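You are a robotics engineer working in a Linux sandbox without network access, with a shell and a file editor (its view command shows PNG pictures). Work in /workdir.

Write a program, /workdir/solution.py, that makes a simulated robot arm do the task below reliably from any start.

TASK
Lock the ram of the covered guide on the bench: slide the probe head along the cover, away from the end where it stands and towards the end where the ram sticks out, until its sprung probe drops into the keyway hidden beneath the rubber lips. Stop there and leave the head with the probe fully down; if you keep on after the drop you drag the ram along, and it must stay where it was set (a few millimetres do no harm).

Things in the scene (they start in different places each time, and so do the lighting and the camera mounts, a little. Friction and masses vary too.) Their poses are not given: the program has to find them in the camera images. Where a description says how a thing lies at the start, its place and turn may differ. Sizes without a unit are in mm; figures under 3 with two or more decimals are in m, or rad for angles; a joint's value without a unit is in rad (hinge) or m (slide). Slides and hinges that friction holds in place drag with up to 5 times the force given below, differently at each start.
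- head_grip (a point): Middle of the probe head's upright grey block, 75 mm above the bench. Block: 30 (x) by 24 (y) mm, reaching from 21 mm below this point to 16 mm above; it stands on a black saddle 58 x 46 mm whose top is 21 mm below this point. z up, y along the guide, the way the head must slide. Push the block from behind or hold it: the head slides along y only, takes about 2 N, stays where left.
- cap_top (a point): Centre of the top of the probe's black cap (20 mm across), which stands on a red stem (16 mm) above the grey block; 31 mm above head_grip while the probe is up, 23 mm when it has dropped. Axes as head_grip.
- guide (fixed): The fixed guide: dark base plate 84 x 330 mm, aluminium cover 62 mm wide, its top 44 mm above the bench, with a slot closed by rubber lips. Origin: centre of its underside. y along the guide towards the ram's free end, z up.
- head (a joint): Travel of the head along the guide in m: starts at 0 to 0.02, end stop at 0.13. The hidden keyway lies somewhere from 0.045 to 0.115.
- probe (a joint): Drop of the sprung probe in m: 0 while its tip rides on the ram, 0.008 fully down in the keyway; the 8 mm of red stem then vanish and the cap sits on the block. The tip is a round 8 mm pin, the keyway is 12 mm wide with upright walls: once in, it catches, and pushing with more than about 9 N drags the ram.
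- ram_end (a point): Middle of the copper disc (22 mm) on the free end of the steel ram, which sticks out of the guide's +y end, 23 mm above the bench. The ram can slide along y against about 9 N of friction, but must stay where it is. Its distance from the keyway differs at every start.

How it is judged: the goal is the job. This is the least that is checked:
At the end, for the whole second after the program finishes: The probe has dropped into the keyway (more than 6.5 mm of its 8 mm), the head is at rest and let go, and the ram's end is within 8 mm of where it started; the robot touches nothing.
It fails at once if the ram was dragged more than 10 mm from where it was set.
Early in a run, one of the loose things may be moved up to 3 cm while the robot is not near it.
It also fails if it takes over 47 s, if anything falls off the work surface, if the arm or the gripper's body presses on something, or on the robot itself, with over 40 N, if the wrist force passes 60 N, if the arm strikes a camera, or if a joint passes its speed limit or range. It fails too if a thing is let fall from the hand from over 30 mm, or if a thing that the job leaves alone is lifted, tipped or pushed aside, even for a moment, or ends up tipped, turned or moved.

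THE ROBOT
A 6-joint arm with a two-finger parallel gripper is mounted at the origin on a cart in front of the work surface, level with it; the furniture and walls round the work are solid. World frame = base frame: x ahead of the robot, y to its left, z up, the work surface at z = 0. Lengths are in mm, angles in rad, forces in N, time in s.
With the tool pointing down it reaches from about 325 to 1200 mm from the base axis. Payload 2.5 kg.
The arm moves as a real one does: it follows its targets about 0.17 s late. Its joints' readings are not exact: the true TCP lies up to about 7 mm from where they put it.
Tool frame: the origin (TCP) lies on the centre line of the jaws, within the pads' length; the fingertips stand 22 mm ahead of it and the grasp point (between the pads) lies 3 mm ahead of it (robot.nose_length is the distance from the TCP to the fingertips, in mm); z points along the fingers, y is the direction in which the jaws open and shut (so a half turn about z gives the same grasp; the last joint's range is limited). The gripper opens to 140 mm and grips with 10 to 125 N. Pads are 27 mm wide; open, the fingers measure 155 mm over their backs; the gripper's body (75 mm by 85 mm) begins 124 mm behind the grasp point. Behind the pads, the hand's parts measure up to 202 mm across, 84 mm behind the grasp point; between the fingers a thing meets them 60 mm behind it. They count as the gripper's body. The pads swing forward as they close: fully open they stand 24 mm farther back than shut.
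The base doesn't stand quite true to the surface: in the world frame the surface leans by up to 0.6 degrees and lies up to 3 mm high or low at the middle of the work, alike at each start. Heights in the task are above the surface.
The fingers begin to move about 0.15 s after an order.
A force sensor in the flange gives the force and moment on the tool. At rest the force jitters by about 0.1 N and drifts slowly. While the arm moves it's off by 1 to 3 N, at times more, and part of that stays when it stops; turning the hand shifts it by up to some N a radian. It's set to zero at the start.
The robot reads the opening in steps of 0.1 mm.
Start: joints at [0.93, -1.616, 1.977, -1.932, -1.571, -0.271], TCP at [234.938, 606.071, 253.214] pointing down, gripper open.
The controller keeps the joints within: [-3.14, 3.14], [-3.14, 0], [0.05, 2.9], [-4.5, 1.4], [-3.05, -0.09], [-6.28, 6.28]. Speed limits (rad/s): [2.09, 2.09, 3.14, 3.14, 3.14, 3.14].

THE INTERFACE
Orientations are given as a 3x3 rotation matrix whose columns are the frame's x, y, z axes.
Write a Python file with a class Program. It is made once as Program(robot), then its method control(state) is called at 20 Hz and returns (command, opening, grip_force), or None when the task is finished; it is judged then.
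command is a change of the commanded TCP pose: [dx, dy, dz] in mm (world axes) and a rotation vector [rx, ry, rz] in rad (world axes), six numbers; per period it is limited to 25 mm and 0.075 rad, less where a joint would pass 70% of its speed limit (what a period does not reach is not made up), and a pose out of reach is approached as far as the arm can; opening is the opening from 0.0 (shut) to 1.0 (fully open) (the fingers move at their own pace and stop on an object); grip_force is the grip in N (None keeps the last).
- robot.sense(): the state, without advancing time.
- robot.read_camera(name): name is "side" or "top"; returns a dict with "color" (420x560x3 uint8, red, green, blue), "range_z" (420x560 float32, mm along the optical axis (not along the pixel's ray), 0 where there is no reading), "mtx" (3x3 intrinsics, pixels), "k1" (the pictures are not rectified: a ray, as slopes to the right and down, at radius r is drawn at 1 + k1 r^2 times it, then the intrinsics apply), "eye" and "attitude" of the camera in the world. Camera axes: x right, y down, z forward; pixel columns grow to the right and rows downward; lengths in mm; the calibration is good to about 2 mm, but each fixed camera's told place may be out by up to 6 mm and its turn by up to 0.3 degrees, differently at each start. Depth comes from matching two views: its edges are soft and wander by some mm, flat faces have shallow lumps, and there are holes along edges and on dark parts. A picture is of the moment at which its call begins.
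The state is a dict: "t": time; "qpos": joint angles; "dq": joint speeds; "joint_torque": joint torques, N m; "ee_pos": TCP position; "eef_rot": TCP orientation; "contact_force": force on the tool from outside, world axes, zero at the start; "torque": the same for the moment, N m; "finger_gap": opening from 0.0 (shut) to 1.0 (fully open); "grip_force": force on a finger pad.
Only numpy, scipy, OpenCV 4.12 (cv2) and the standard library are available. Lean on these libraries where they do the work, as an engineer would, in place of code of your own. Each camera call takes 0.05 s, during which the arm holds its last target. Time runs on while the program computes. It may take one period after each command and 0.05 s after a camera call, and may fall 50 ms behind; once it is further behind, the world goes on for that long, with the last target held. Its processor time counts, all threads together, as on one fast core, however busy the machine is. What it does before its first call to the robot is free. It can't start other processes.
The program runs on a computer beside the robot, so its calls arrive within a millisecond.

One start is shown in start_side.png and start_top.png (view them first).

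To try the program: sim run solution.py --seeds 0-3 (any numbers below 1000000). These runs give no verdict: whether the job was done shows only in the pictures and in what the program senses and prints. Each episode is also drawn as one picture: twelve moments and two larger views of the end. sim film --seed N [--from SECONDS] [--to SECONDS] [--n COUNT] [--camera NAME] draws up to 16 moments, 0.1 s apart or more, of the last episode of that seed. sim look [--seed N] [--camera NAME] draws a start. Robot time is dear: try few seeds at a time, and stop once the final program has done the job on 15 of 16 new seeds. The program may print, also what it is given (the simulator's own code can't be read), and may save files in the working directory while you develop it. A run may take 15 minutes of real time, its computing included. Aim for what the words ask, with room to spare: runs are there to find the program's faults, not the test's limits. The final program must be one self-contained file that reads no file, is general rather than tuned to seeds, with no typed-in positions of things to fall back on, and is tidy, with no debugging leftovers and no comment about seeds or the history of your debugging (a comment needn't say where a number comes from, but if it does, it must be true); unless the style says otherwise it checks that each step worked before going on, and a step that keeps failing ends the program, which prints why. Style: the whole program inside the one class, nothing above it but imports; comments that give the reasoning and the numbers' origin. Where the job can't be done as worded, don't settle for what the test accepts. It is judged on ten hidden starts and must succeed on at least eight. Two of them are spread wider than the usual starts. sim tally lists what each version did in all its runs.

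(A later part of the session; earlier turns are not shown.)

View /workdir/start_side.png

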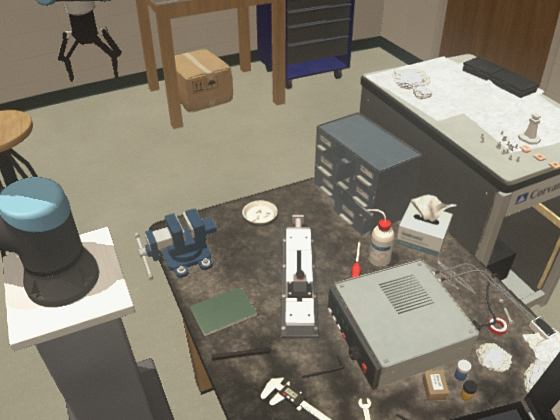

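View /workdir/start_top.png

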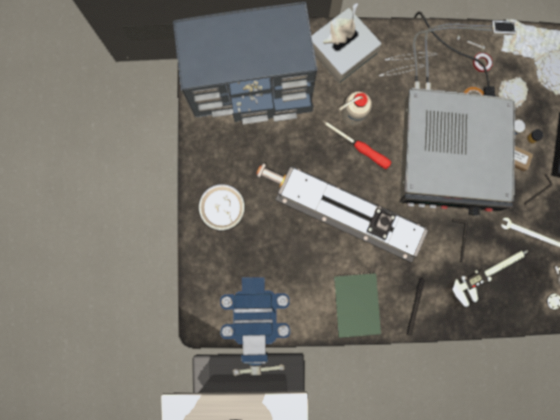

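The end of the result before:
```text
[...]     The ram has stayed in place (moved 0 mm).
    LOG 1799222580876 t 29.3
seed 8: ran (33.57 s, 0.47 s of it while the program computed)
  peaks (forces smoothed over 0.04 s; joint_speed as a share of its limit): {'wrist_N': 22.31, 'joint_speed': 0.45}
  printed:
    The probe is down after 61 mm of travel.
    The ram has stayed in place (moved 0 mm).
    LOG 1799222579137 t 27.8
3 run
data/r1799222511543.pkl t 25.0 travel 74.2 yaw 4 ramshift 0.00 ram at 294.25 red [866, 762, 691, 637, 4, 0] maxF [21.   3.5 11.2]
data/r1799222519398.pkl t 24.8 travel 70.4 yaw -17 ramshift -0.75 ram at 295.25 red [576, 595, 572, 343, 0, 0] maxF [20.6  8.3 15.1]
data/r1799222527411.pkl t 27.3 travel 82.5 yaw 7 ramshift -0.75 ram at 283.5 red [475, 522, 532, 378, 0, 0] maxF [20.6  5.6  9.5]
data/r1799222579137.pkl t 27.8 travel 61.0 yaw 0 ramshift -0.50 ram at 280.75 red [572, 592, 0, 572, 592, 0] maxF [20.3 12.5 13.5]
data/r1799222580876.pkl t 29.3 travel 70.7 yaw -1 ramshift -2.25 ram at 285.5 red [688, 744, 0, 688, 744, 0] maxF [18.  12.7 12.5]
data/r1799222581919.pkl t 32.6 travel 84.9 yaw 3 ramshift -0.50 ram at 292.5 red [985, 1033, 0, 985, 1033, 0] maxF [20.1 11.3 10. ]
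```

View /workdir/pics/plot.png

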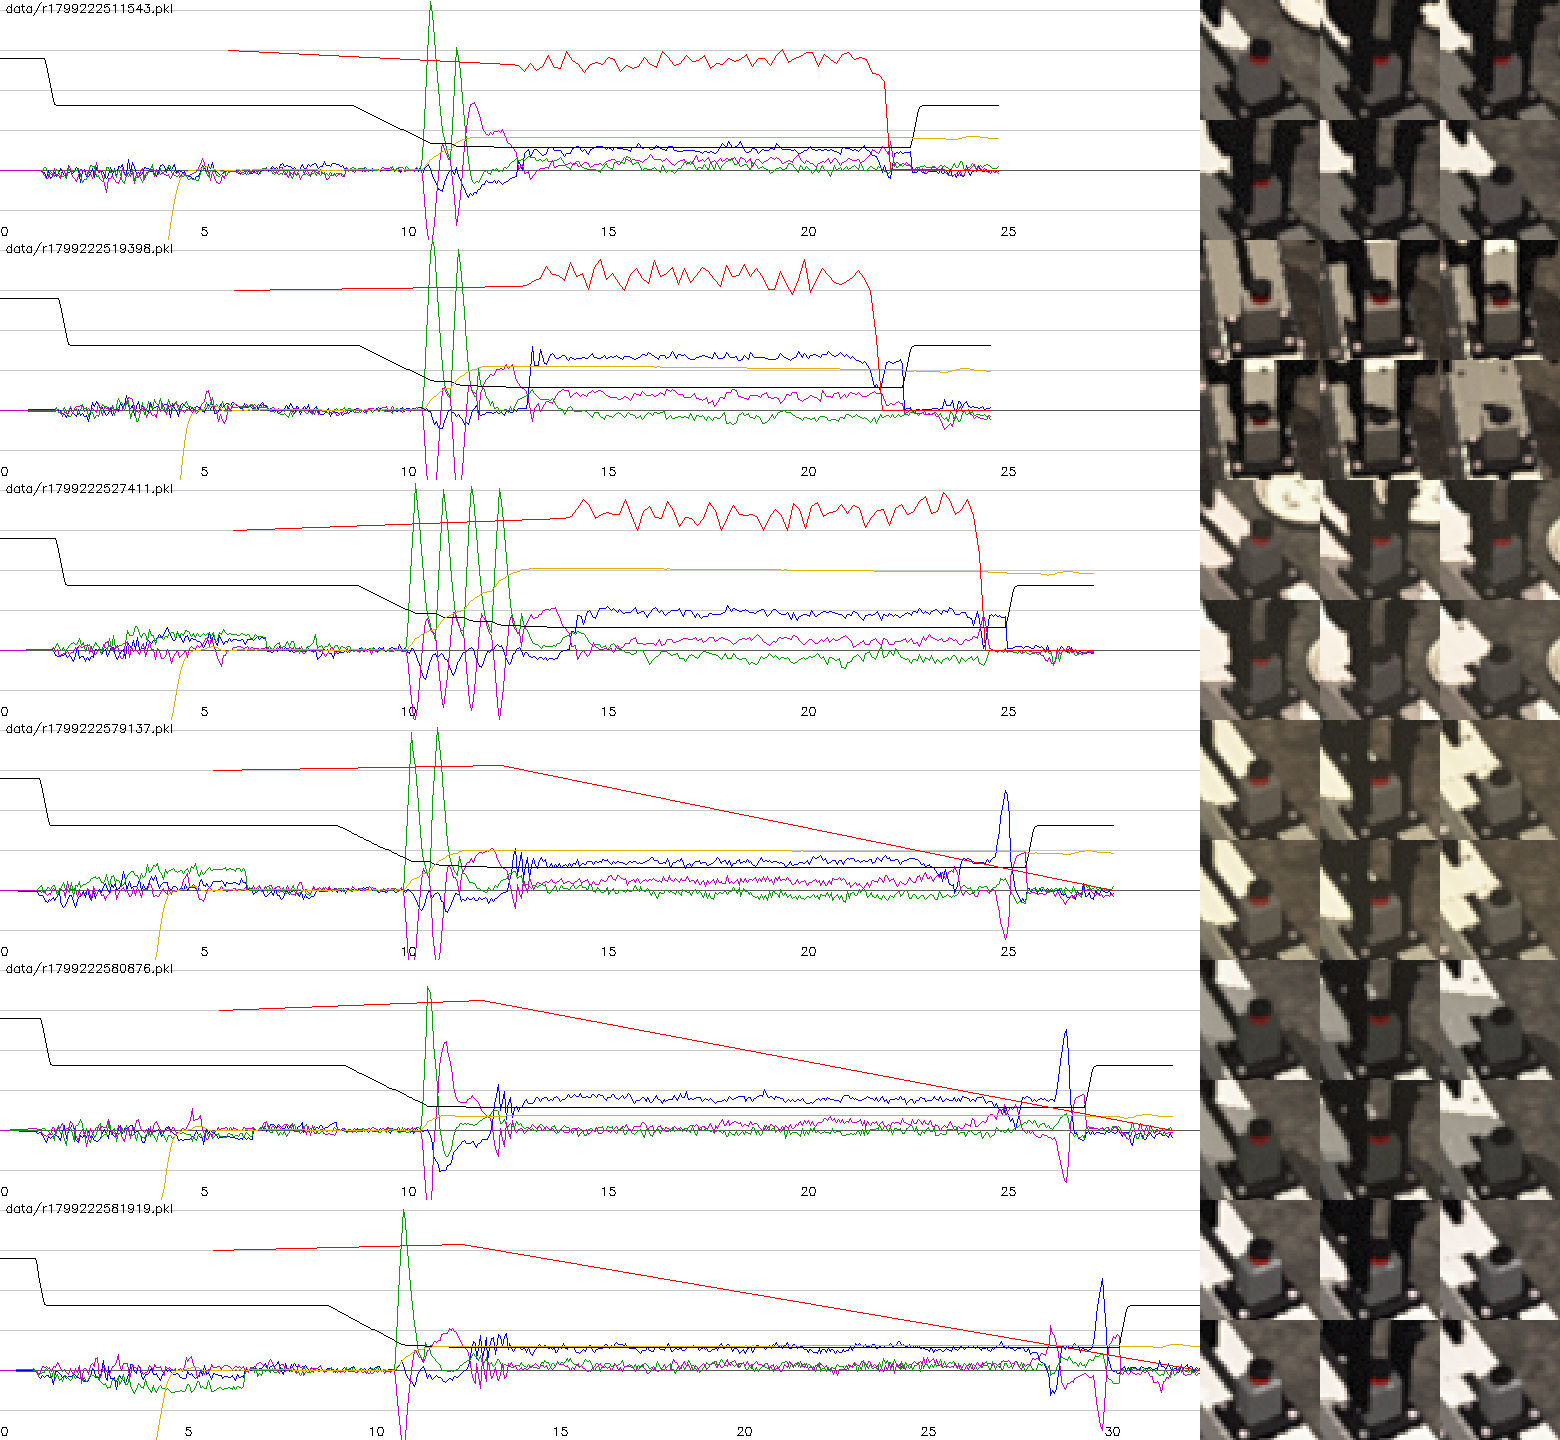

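```bash
cd /workdir; sed -n 1,250p solution.py; grep -n -i "dbg\|seed" solution.py; sim run solution.py --seeds 100-107
```

```text
import itertools

import cv2
import numpy as np
from scipy import ndimage
from scipy.spatial.transform import Rotation


class Program:
    """Slide the probe head along the guide until its probe drops into the keyway.

    The top camera finds the guide and the head. The jaws take the grey block by
    its sides, which leaves the red stem in the side camera's view and keeps the
    pads off the cap. The head is slid slowly until the stem vanishes or, should
    the stem be hidden, until the force shows that the probe has caught.

    The job is written as generators: each `yield` is one control period.
    Lengths are in mm, forces in N, times in s.
    """

    # Sizes from the task's description; heights are above the bench.
    COVER_WIDTH, COVER_TOP, GUIDE_LENGTH = 62.0, 44.0, 330.0
    BLOCK_WIDTH = 30.0
    STEM_HEIGHT = 95.0      # middle of the 8 mm of stem above the block's top (91)
    FULL_OPENING = 140.0
    PERIOD = 0.05
    # Of the 47 s allowed, taking the head and letting it go need about 10.
    LAST_START, LAST_SLIDE = 35.0, 43.5

    # Fingertips 17 mm above the saddle (54) and 20 mm below the block's top:
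    # either margin covers the arm's 7 mm and the bench's 3 mm together.
    TIP_HEIGHT = 71.0
    HOVER_HEIGHT = 150.0    # fingertips well above the cap (106)
    WIDE_GAP = 80.0         # 25 mm each side of the block, for camera and arm error
    LIGHT_GRIP = 10.0       # the gripper's least, so that the first pad lands softly
    FIRM_GRIP = 40.0        # pad friction must carry the head's drag of up to 10 N
    # The 8 mm pin has 4 mm of play in the 12 mm keyway. At this speed a picture's
    # delay and the arm's lag carry it 2 to 3 mm past the drop, short of the far wall.
    SLIDE_SPEED = 8.0
    BLIND_SPEED = 5.0       # by feel alone the pin does meet the wall, so go gently
    MAX_TRAVEL = 122.0      # the keyway is at most 115 mm away, plus play and flex
    # The ram adds at least 9 N once caught; the sensor errs by up to 3 N in motion.
    CATCH_FORCE = 5.5
    ABORT_FORCE = 30.0      # half the wrist's limit

    class Failure(Exception):
        """A step did not work; the message says why."""

    def __init__(self, robot):
        self.robot = robot
        self.state = None
        self.target = None          # commanded TCP position
        self.target_rot = None      # commanded TCP orientation
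        self.gap = self.FULL_OPENING
        self.grip = self.LIGHT_GRIP
        self.force_zero = np.zeros(3)
        self.travel = 0.0           # how far the head has been slid
        self.pushes = []            # (travel, pushing force) all along the slide
        self.steps = self.job()

    def control(self, state):
        self.state = state
        if self.target is None:
            self.target = np.array(state["ee_pos"], float)
            self.target_rot = Rotation.from_matrix(state["eef_rot"])
        return next(self.steps, None)

    # ------------------------------------------------------------------ the job

    def job(self):
        try:
            yield from self.survey()
            yield from self.approach()
            yield from self.lock_ram()
            self.check_ram()
        except self.Failure as why:
            print(f"Stopped: {why}.")

    def lock_ram(self):
        """Take the head, slide it, let go and look; again if the probe is still up."""
        for _ in range(3):
            why = "the red stem still shows, so the probe is not down"
            try:
                yield from self.take_block()
                yield from self.slide()
            except self.Failure as failure:
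                why = failure
            yield from self.let_go()
            if self.redness(self.picture("side", 2), self.stem()) < 0.1 * self.red_when_up:
                print(f"The probe is down after {self.travel:.0f} mm of travel.")
                return
            if self.travel > self.MAX_TRAVEL or self.state["t"] > self.LAST_START:
                break
        raise self.Failure(why)

    def check_ram(self):
        """Match the ram's end against its first picture to see that it stayed put."""
        now, margin = self.ram_view(self.picture("top", 2)), 12
        score = cv2.matchTemplate(now, self.ram_at_start[margin:-margin], cv2.TM_CCOEFF_NORMED)
        shift = int(score.argmax()) - margin
        if score.max() < 0.7:
            print("The ram's end cannot be made out, so its place is unchecked.")
        elif abs(shift) > 5:
            raise self.Failure(f"the ram has moved by {shift} mm")
        else:
            print(f"The ram has stayed in place (moved {shift} mm).")

    def survey(self):
        """Find guide, head and stem while the arm is still out of the pictures."""
        for tries_left in (2, 1, 0):
            try:
                top = self.picture("top", 3)
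                self.centre, self.along, self.head = self.find_guide(top)
                self.stem_start = self.find_stem(self.picture("side", 2), self.head)
                break
            except self.Failure:
                if not tries_left:
                    raise
                yield from self.wait(0.5)
        # The jaws open across the guide; of the two ways, take the smaller turn.
        self.across = np.cross(self.along, [0, 0, 1])
        if self.across @ self.target_rot.as_matrix()[:, 1] < 0:
            self.across = -self.across
        self.ram_at_start = self.ram_view(top)

    def approach(self):
        """Cross the bench at the start's height, above the clutter; hover over the head."""
        down = np.array([0.0, 0.0, -1.0])
        rot = Rotation.from_matrix(
            np.column_stack([np.cross(self.across, down), self.across, down]))
        self.gap = self.WIDE_GAP
        yield from self.move([*self.head[:2], self.target[2]], 260, rot)
        yield from self.move(self.over_head(self.HOVER_HEIGHT), 150)
        # Look again, in case the head was shifted meanwhile. This is also the
        # stem's look, in the hand's shade, that the final check compares with.
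        side = self.picture("side", 2)
        shift = (self.find_stem(side, self.stem_start) - self.stem_start) @ self.along
        self.head = self.head + shift * self.along
        self.stem_start = self.stem_start + shift * self.along
        self.red_when_up = self.redness(side, self.stem())

    def take_block(self):
        """Come down astride the block and close on it, centring the hand by feel."""
        yield from self.move(self.over_head(self.HOVER_HEIGHT), 50)
        yield from self.zero_force()
        yield from self.move(self.over_head(self.TIP_HEIGHT), 50, force_limit=10)
        yield from self.zero_force()

        # The head cannot move sideways, so the first pad to land pushes the hand over.
        # Closing pauses while that force is high; the grip firms once both pads bear.
        shut = self.BLOCK_WIDTH - 12
        deadline = min(self.state["t"] + 10, self.LAST_SLIDE)
        calm = 0
        while calm < 5:
            side_force = abs(self.force() @ self.across)
            opening = self.state["finger_gap"] * self.FULL_OPENING
            if opening < self.BLOCK_WIDTH - 8:
                raise self.Failure("the jaws closed on nothing")
            if self.state["t"] > deadline:
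                raise self.Failure("the jaws did not settle on the block")
            if side_force < 4:
                self.gap = max(self.gap - 1.2, shut)
            if self.gap == shut and opening < self.BLOCK_WIDTH + 3:
                self.grip = min(self.grip + 3, self.FIRM_GRIP)
            calm = calm + 1 if self.grip == self.FIRM_GRIP and side_force < 3 else 0
            yield self.step(self.give_way())

    def slide(self):
        """Carry the head forward until the probe is seen to drop or felt to catch."""
        start = self.state["ee_pos"] - self.travel * self.along
        red_held = self.redness(self.picture("side", 2), self.stem())
        # On a much-turned guide a pad may hide the stem; then only the force counts.
        in_view = red_held > 0.3 * self.red_when_up
        # A picture after every second step holds the arm for a third period.
        stride = self.PERIOD * (1.5 * self.SLIDE_SPEED if in_view else self.BLIND_SPEED)
        for count in itertools.count():
            yield self.step(stride * self.along + self.give_way())
            self.travel = (self.state["ee_pos"] - start) @ self.along
            self.pushes.append((self.travel, -self.force() @ self.along))
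            if self.has_caught():
                # Take back what the lagging arm has yet to do, and ease off the wall.
                lead = (self.target - self.state["ee_pos"]) @ self.along
                yield self.step(-(lead + 0.5) * self.along)
                break
            if in_view and count % 2:
                if self.redness(self.picture("side"), self.stem()) < 0.1 * red_held:
                    break
            if np.linalg.norm(self.force()) > self.ABORT_FORCE:
                raise self.Failure("the head is jammed")
            if self.travel > self.MAX_TRAVEL:
                raise self.Failure("no keyway was found along the head's travel")
            if self.state["t"] > self.LAST_SLIDE:
                raise self.Failure("time ran out before the probe dropped")
        yield from self.wait(0.3)

    def has_caught(self):
        """Whether the push has risen clearly above the head's own drag."""
        travel, push = np.array(self.pushes).T
        # The drag is read from 25 to 4 mm back, leaving out the first take-up of
        # slack. The keyway is at least 25 mm from the start, so it is known in time.
        drag = push[(travel > max(3, self.travel - 25)) & (travel < self.travel - 4)]
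        return len(drag) >= 5 and push[-2:].min() > np.median(drag) + self.CATCH_FORCE

    def let_go(self):
        """Open the jaws, then rise straight up clear of the head."""
        self.gap, self.grip = self.WIDE_GAP, self.LIGHT_GRIP
        yield from self.wait(0.9)
        yield from self.move([*self.target[:2], self.over_head(self.HOVER_HEIGHT)[2]], 100)
        yield from self.wait(0.3)

    def over_head(self, tip_height):
        """TCP position that puts the fingertips over the head at this height."""
        x, y, _ = self.head + self.travel * self.along
        return np.array([x, y, tip_height + self.robot.nose_length])

    def stem(self):
        """Where the side camera should now see the stem."""
        return self.stem_start + self.travel * self.along

    # ------------------------------------------------------------------- motion

    def step(self, shift=(0, 0, 0), turn=(0, 0, 0)):
        """One period's command, with the commanded pose kept up to date."""
        self.target = self.target + shift
        self.target_rot = Rotation.from_rotvec(turn) * self.target_rot
        return np.r_[shift, turn], self.gap / self.FULL_OPENING, self.grip

    def wait(self, seconds):
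        for _ in range(round(seconds / self.PERIOD)):
            yield self.step()

    def move(self, goal, speed, rot=None, force_limit=ABORT_FORCE):
        """Go straight to the goal at this mean speed, easing in and out; check arrival."""
        shift = np.asarray(goal) - self.target
        turn = np.zeros(3) if rot is None else (rot * self.target_rot.inv()).as_rotvec()
        seconds = max(np.linalg.norm(shift) / speed, np.linalg.norm(turn) / 0.6, 0.2)
        progress = (1 - np.cos(np.linspace(0, np.pi, int(seconds / self.PERIOD) + 2))) / 2
        # The closing periods of standstill let the lagging arm catch up.
        for share in np.r_[np.diff(progress), np.zeros(7)]:
            if np.linalg.norm(self.force()) > force_limit:
                yield self.step(self.state["ee_pos"] - self.target)
                raise self.Failure("the hand met something on its way")
            yield self.step(share * shift, share * turn)
        if np.linalg.norm(self.state["ee_pos"] - goal) > 5:
            raise self.Failure("the arm did not reach its goal")

    def force(self):
        return self.state["contact_force"] - self.force_zero

    def zero_force(self):
seed 100: ran (27.09 s, 0.49 s of it while the program computed)
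  peaks (forces smoothed over 0.04 s; joint_speed as a share of its limit): {'wrist_N': 22.61, 'joint_speed': 0.52}
  printed:
    The probe is down after 78 mm of travel.
    The ram has stayed in place (moved 0 mm).
seed 101: ran (29.36 s, 0.51 s of it while the program computed)
  peaks (forces smoothed over 0.04 s; joint_speed as a share of its limit): {'wrist_N': 22.61, 'joint_speed': 0.5}
  printed:
    The probe is down after 99 mm of travel.
    The ram has stayed in place (moved 1 mm).
seed 102: ran (27.73 s, 0.48 s of it while the program computed)
  peaks (forces smoothed over 0.04 s; joint_speed as a share of its limit): {'wrist_N': 23.29, 'joint_speed': 0.52}
  printed:
    The probe is down after 87 mm of travel.
    The ram has stayed in place (moved 0 mm).
seed 103: ran (26.93 s, 0.48 s of it while the program computed)
  peaks (forces smoothed over 0.04 s; joint_speed as a share of its limit): {'wrist_N': 8.47, 'joint_speed': 0.5}
  printed:
    The probe is down after 85 mm of travel.
    The ram has stayed in place (moved 0 mm).
seed 104: ran (30.07 s, 0.47 s of it while the program computed)
  peaks (forces smoothed over 0.04 s; joint_speed as a share of its limit): {'wrist_N': 22.3, 'joint_speed': 0.53}
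  printed:
    The probe is down after 93 mm of travel.
    The ram has stayed in place (moved 0 mm).
seed 105: ran (28.22 s, 0.33 s of it while the program computed)
  peaks (forces smoothed over 0.04 s; joint_speed as a share of its limit): {'wrist_N': 24.55, 'joint_speed': 0.46}
  printed:
    The probe is down after 93 mm of travel.
    The ram has stayed in place (moved 0 mm).
seed 106: ran (23.61 s, 0.66 s of it while the program computed)
  peaks (forces smoothed over 0.04 s; joint_speed as a share of its limit): {'wrist_N': 21.05, 'joint_speed': 0.51}
  printed:
    The probe is down after 44 mm of travel.
    The ram has stayed in place (moved -1 mm).
seed 107: ran (24.52 s, 0.57 s of it while the program computed)
  peaks (forces smoothed over 0.04 s; joint_speed as a share of its limit): {'wrist_N': 22.05, 'joint_speed': 0.54}
  printed:
    The probe is down after 59 mm of travel.
    The ram has stayed in place (moved 0 mm).
seed 100 drawn, picture: /workdir/pics/film_27_100.png
seed 101 drawn, picture: /workdir/pics/film_27_101.png
seed 102 drawn, picture: /workdir/pics/film_27_102.png
seed 103 drawn, picture: /workdir/pics/film_27_103.png
seed 104 drawn, picture: /workdir/pics/film_27_104.png
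seed 105 drawn, picture: /workdir/pics/film_27_105.png
seed 106 drawn, picture: /workdir/pics/film_27_106.png
seed 107 drawn, picture: /workdir/pics/film_27_107.png
8 run
```

```bash
cd /workdir; sim run solution.py --seeds 108-115 | grep -v "drawn\|printed"; sim tally
python3 - <<'E'
import cv2,glob,numpy as np
T=[]
for s in range(100,116):
    im=cv2.imread(sorted(glob.glob(f'pics/film_*_{s}.png'))[-1])
    c=im[675+170:675+330,600+230:600+400]
    c=cv2.resize(c,None,fx=2.4,fy=2.4,interpolation=cv2.INTER_CUBIC); c=cv2.convertScaleAbs(c,alpha=1.4); cv2.putText(c,str(s),(5,20),0,.7,(0,255,255),2);T.append(c)
cv2.imwrite('pics/ends.png',np.vstack([np.hstack(T[i:i+4]) for i in range(0,16,4)]))
E
```

View /workdir/pics/ends.png

View /workdir/pics/film_27_101.png

```text
seed 108: ran (24.93 s, 0.48 s of it while the program computed)
  peaks (forces smoothed over 0.04 s; joint_speed as a share of its limit): {'wrist_N': 23.39, 'joint_speed': 0.5}
    The probe is down after 67 mm of travel.
    The ram has stayed in place (moved 0 mm).
seed 109: ran (22.52 s, 0.47 s of it while the program computed)
  peaks (forces smoothed over 0.04 s; joint_speed as a share of its limit): {'wrist_N': 23.84, 'joint_speed': 0.46}
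    The probe is down after 42 mm of travel.
    The ram has stayed in place (moved 0 mm).
seed 110: ran (26.25 s, 0.65 s of it while the program computed)
  peaks (forces smoothed over 0.04 s; joint_speed as a share of its limit): {'wrist_N': 21.78, 'joint_speed': 0.46}
    The probe is down after 58 mm of travel.
    The ram has stayed in place (moved 0 mm).
seed 111: ran (21.22 s, 0.53 s of it while the program computed)
  peaks (forces smoothed over 0.04 s; joint_speed as a share of its limit): {'wrist_N': 22.69, 'joint_speed': 0.48}
    The probe is down after 32 mm of travel.
    The ram has stayed in place (moved 1 mm).
seed 112: ran (28.9 s, 0.55 s of it while the program computed)
  peaks (forces smoothed over 0.04 s; joint_speed as a share of its limit): {'wrist_N': 23.43, 'joint_speed': 0.52}
    The probe is down after 97 mm of travel.
    The ram has stayed in place (moved 0 mm).
seed 113: ran (27.76 s, 0.51 s of it while the program computed)
  peaks (forces smoothed over 0.04 s; joint_speed as a share of its limit): {'wrist_N': 22.67, 'joint_speed': 0.46}
    The probe is down after 86 mm of travel.
    The ram has stayed in place (moved 0 mm).
seed 114: ran (26.91 s, 0.36 s of it while the program computed)
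  peaks (forces smoothed over 0.04 s; joint_speed as a share of its limit): {'wrist_N': 20.81, 'joint_speed': 0.52}
    The probe is down after 63 mm of travel.
    The ram has stayed in place (moved 0 mm).
seed 115: ran (27.95 s, 0.5 s of it while the program computed)
  peaks (forces smoothed over 0.04 s; joint_speed as a share of its limit): {'wrist_N': 22.01, 'joint_speed': 0.5}
    The probe is down after 81 mm of travel.
    The ram has stayed in place (moved 0 mm).
8 run
version 1, grab.py: 8 runs, on seeds 0-7; peak wrist force 0 N, highest fall 0 mm, largest shift of a thing to be left alone 0 mm
version 2, dev.py: 2 runs, on seeds 0-1; peak wrist force 27 N, highest fall 0 mm, largest shift of a thing to be left alone 0 mm
version 3, dev.py: 3 runs, on seeds 1-3; peak wrist force 23 N, highest fall 0 mm, largest shift of a thing to be left alone 0 mm
version 4, dev.py: 3 runs, on seeds 3-5; peak wrist force 26 N, highest fall 0 mm, largest shift of a thing to be left alone 0 mm
version 5, blind.py: 3 runs, on seeds 6-8; peak wrist force 22 N, highest fall 0 mm, largest shift of a thing to be left alone 0 mm
version 6, solution.py as it stands: 16 runs, on seeds 100-115; peak wrist force 25 N, highest fall 0 mm, largest shift of a thing to be left alone 0 mm
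```

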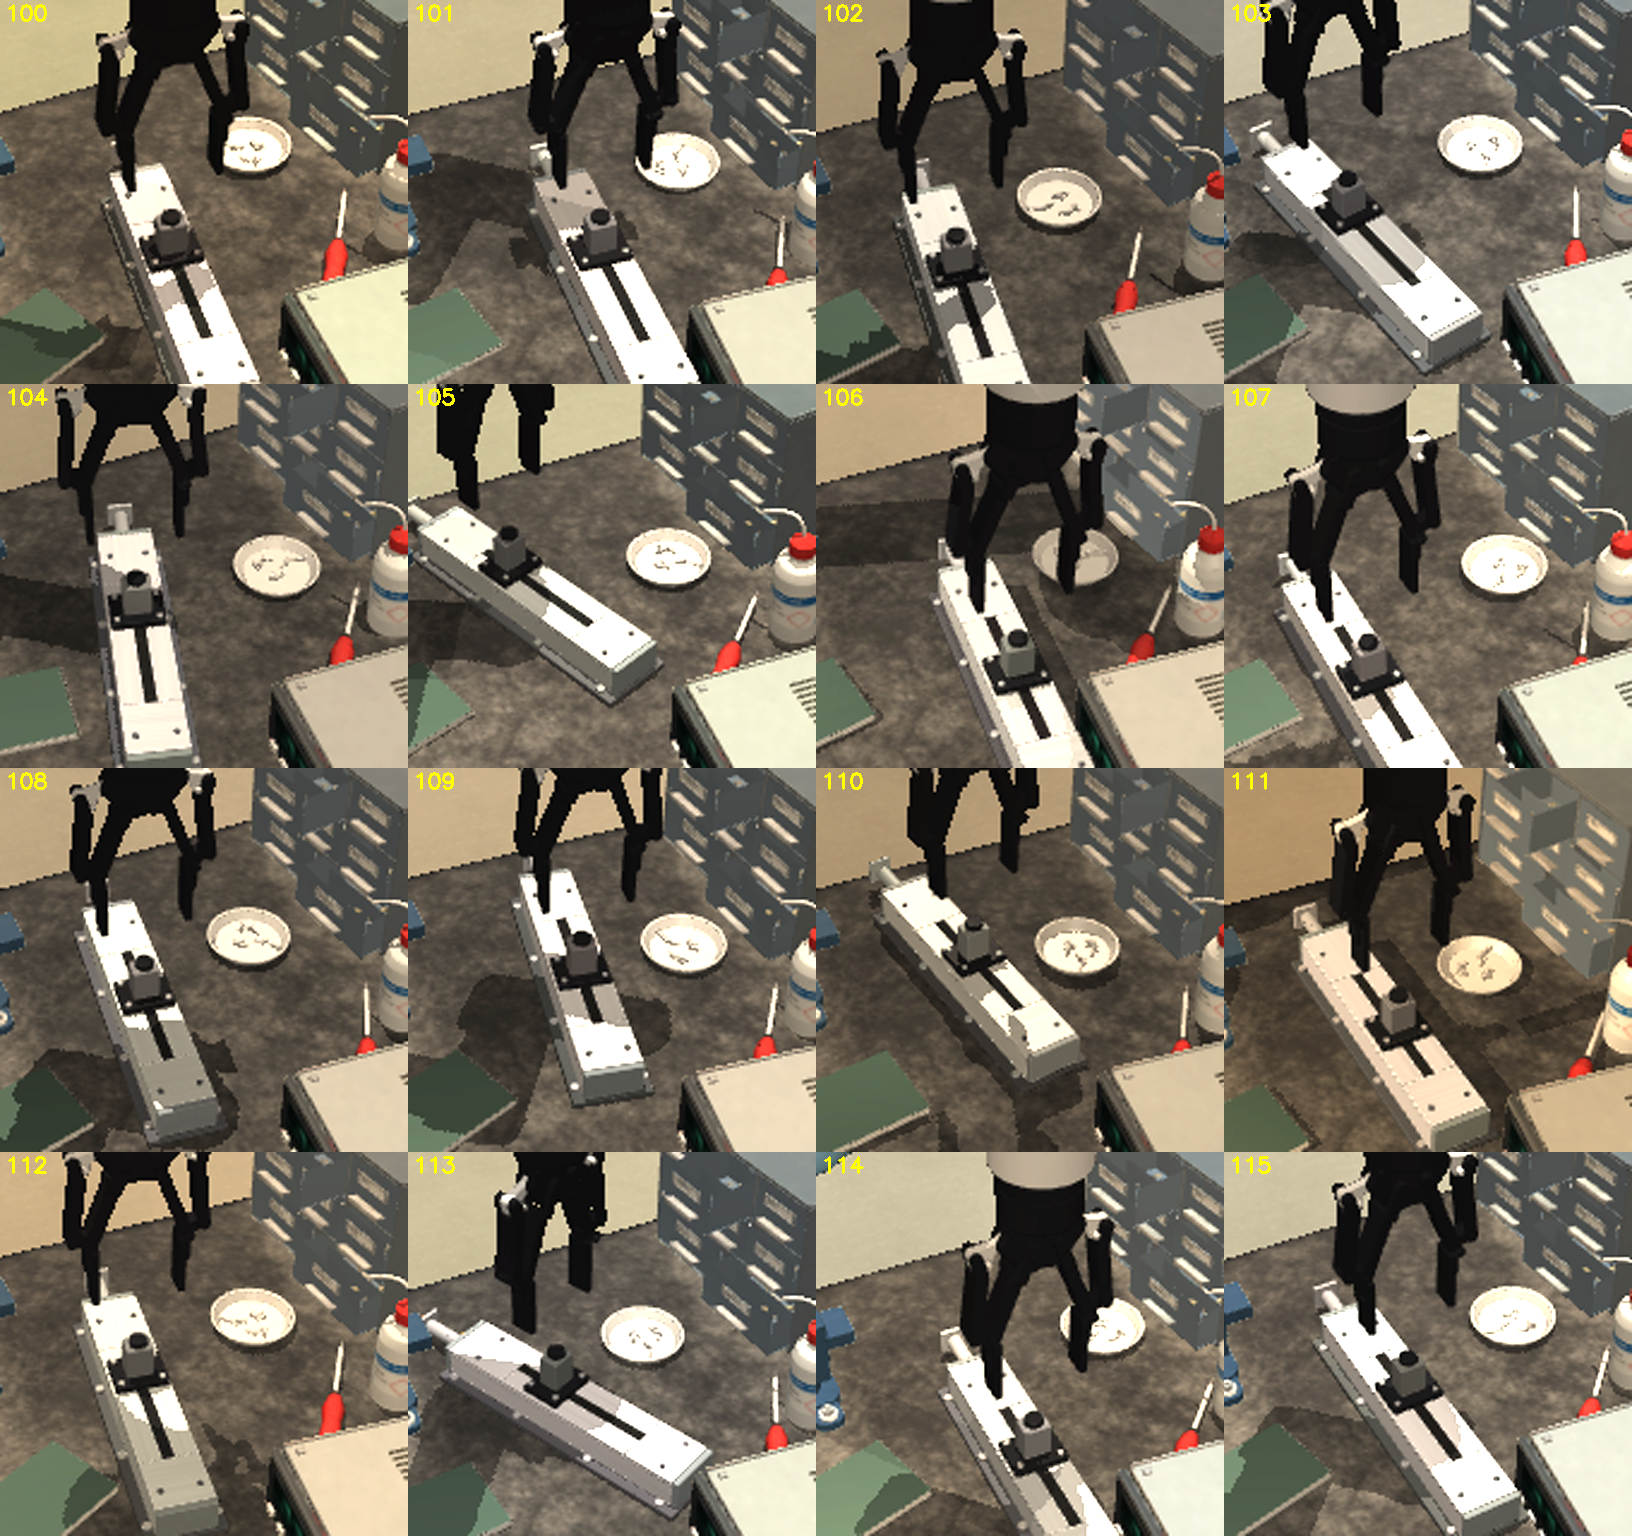

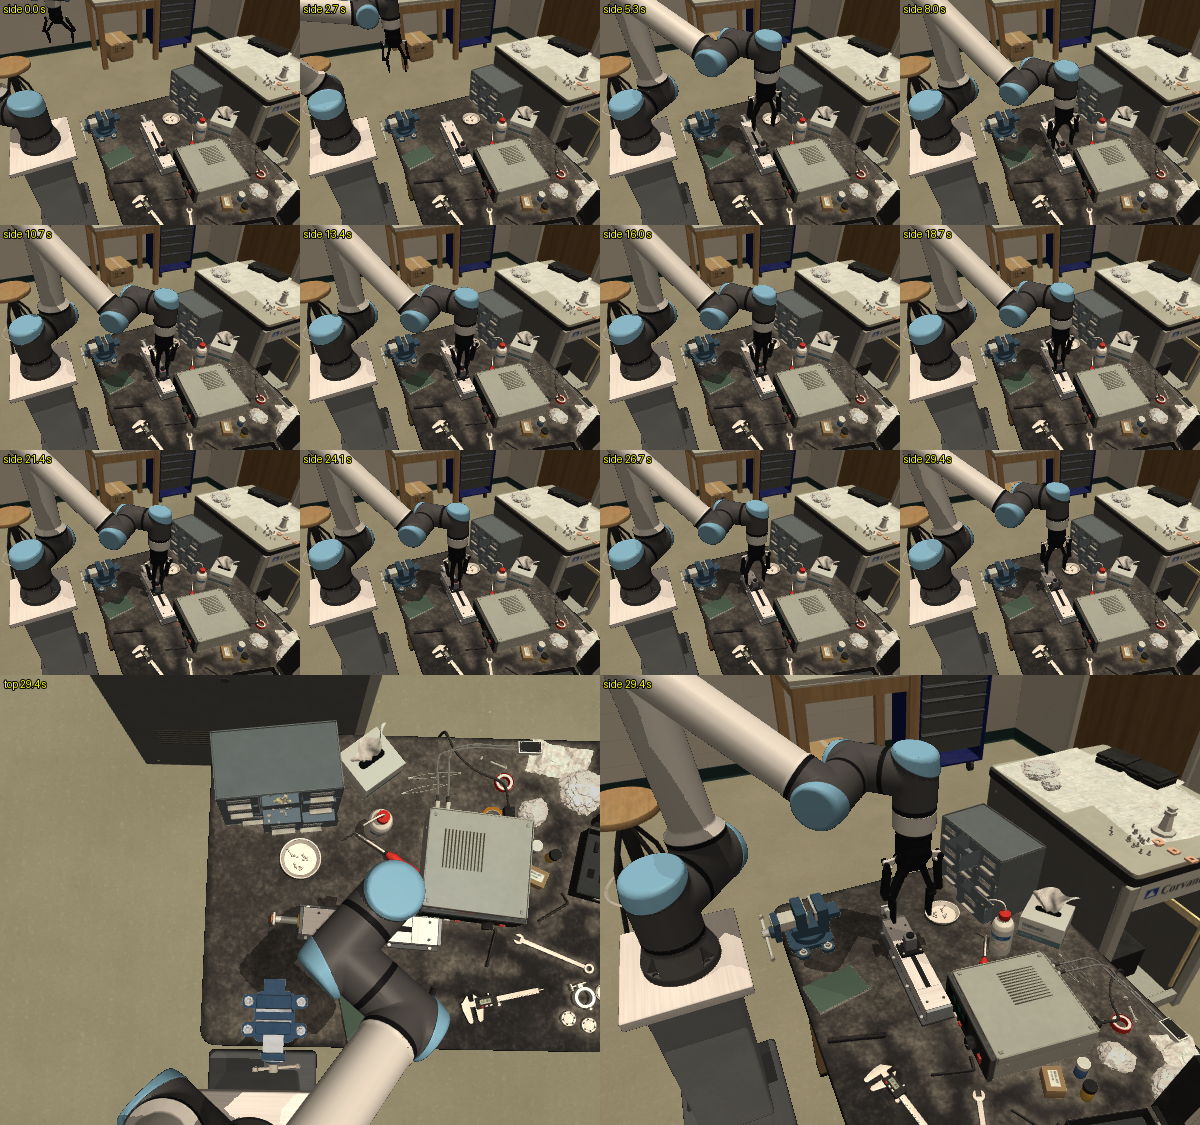

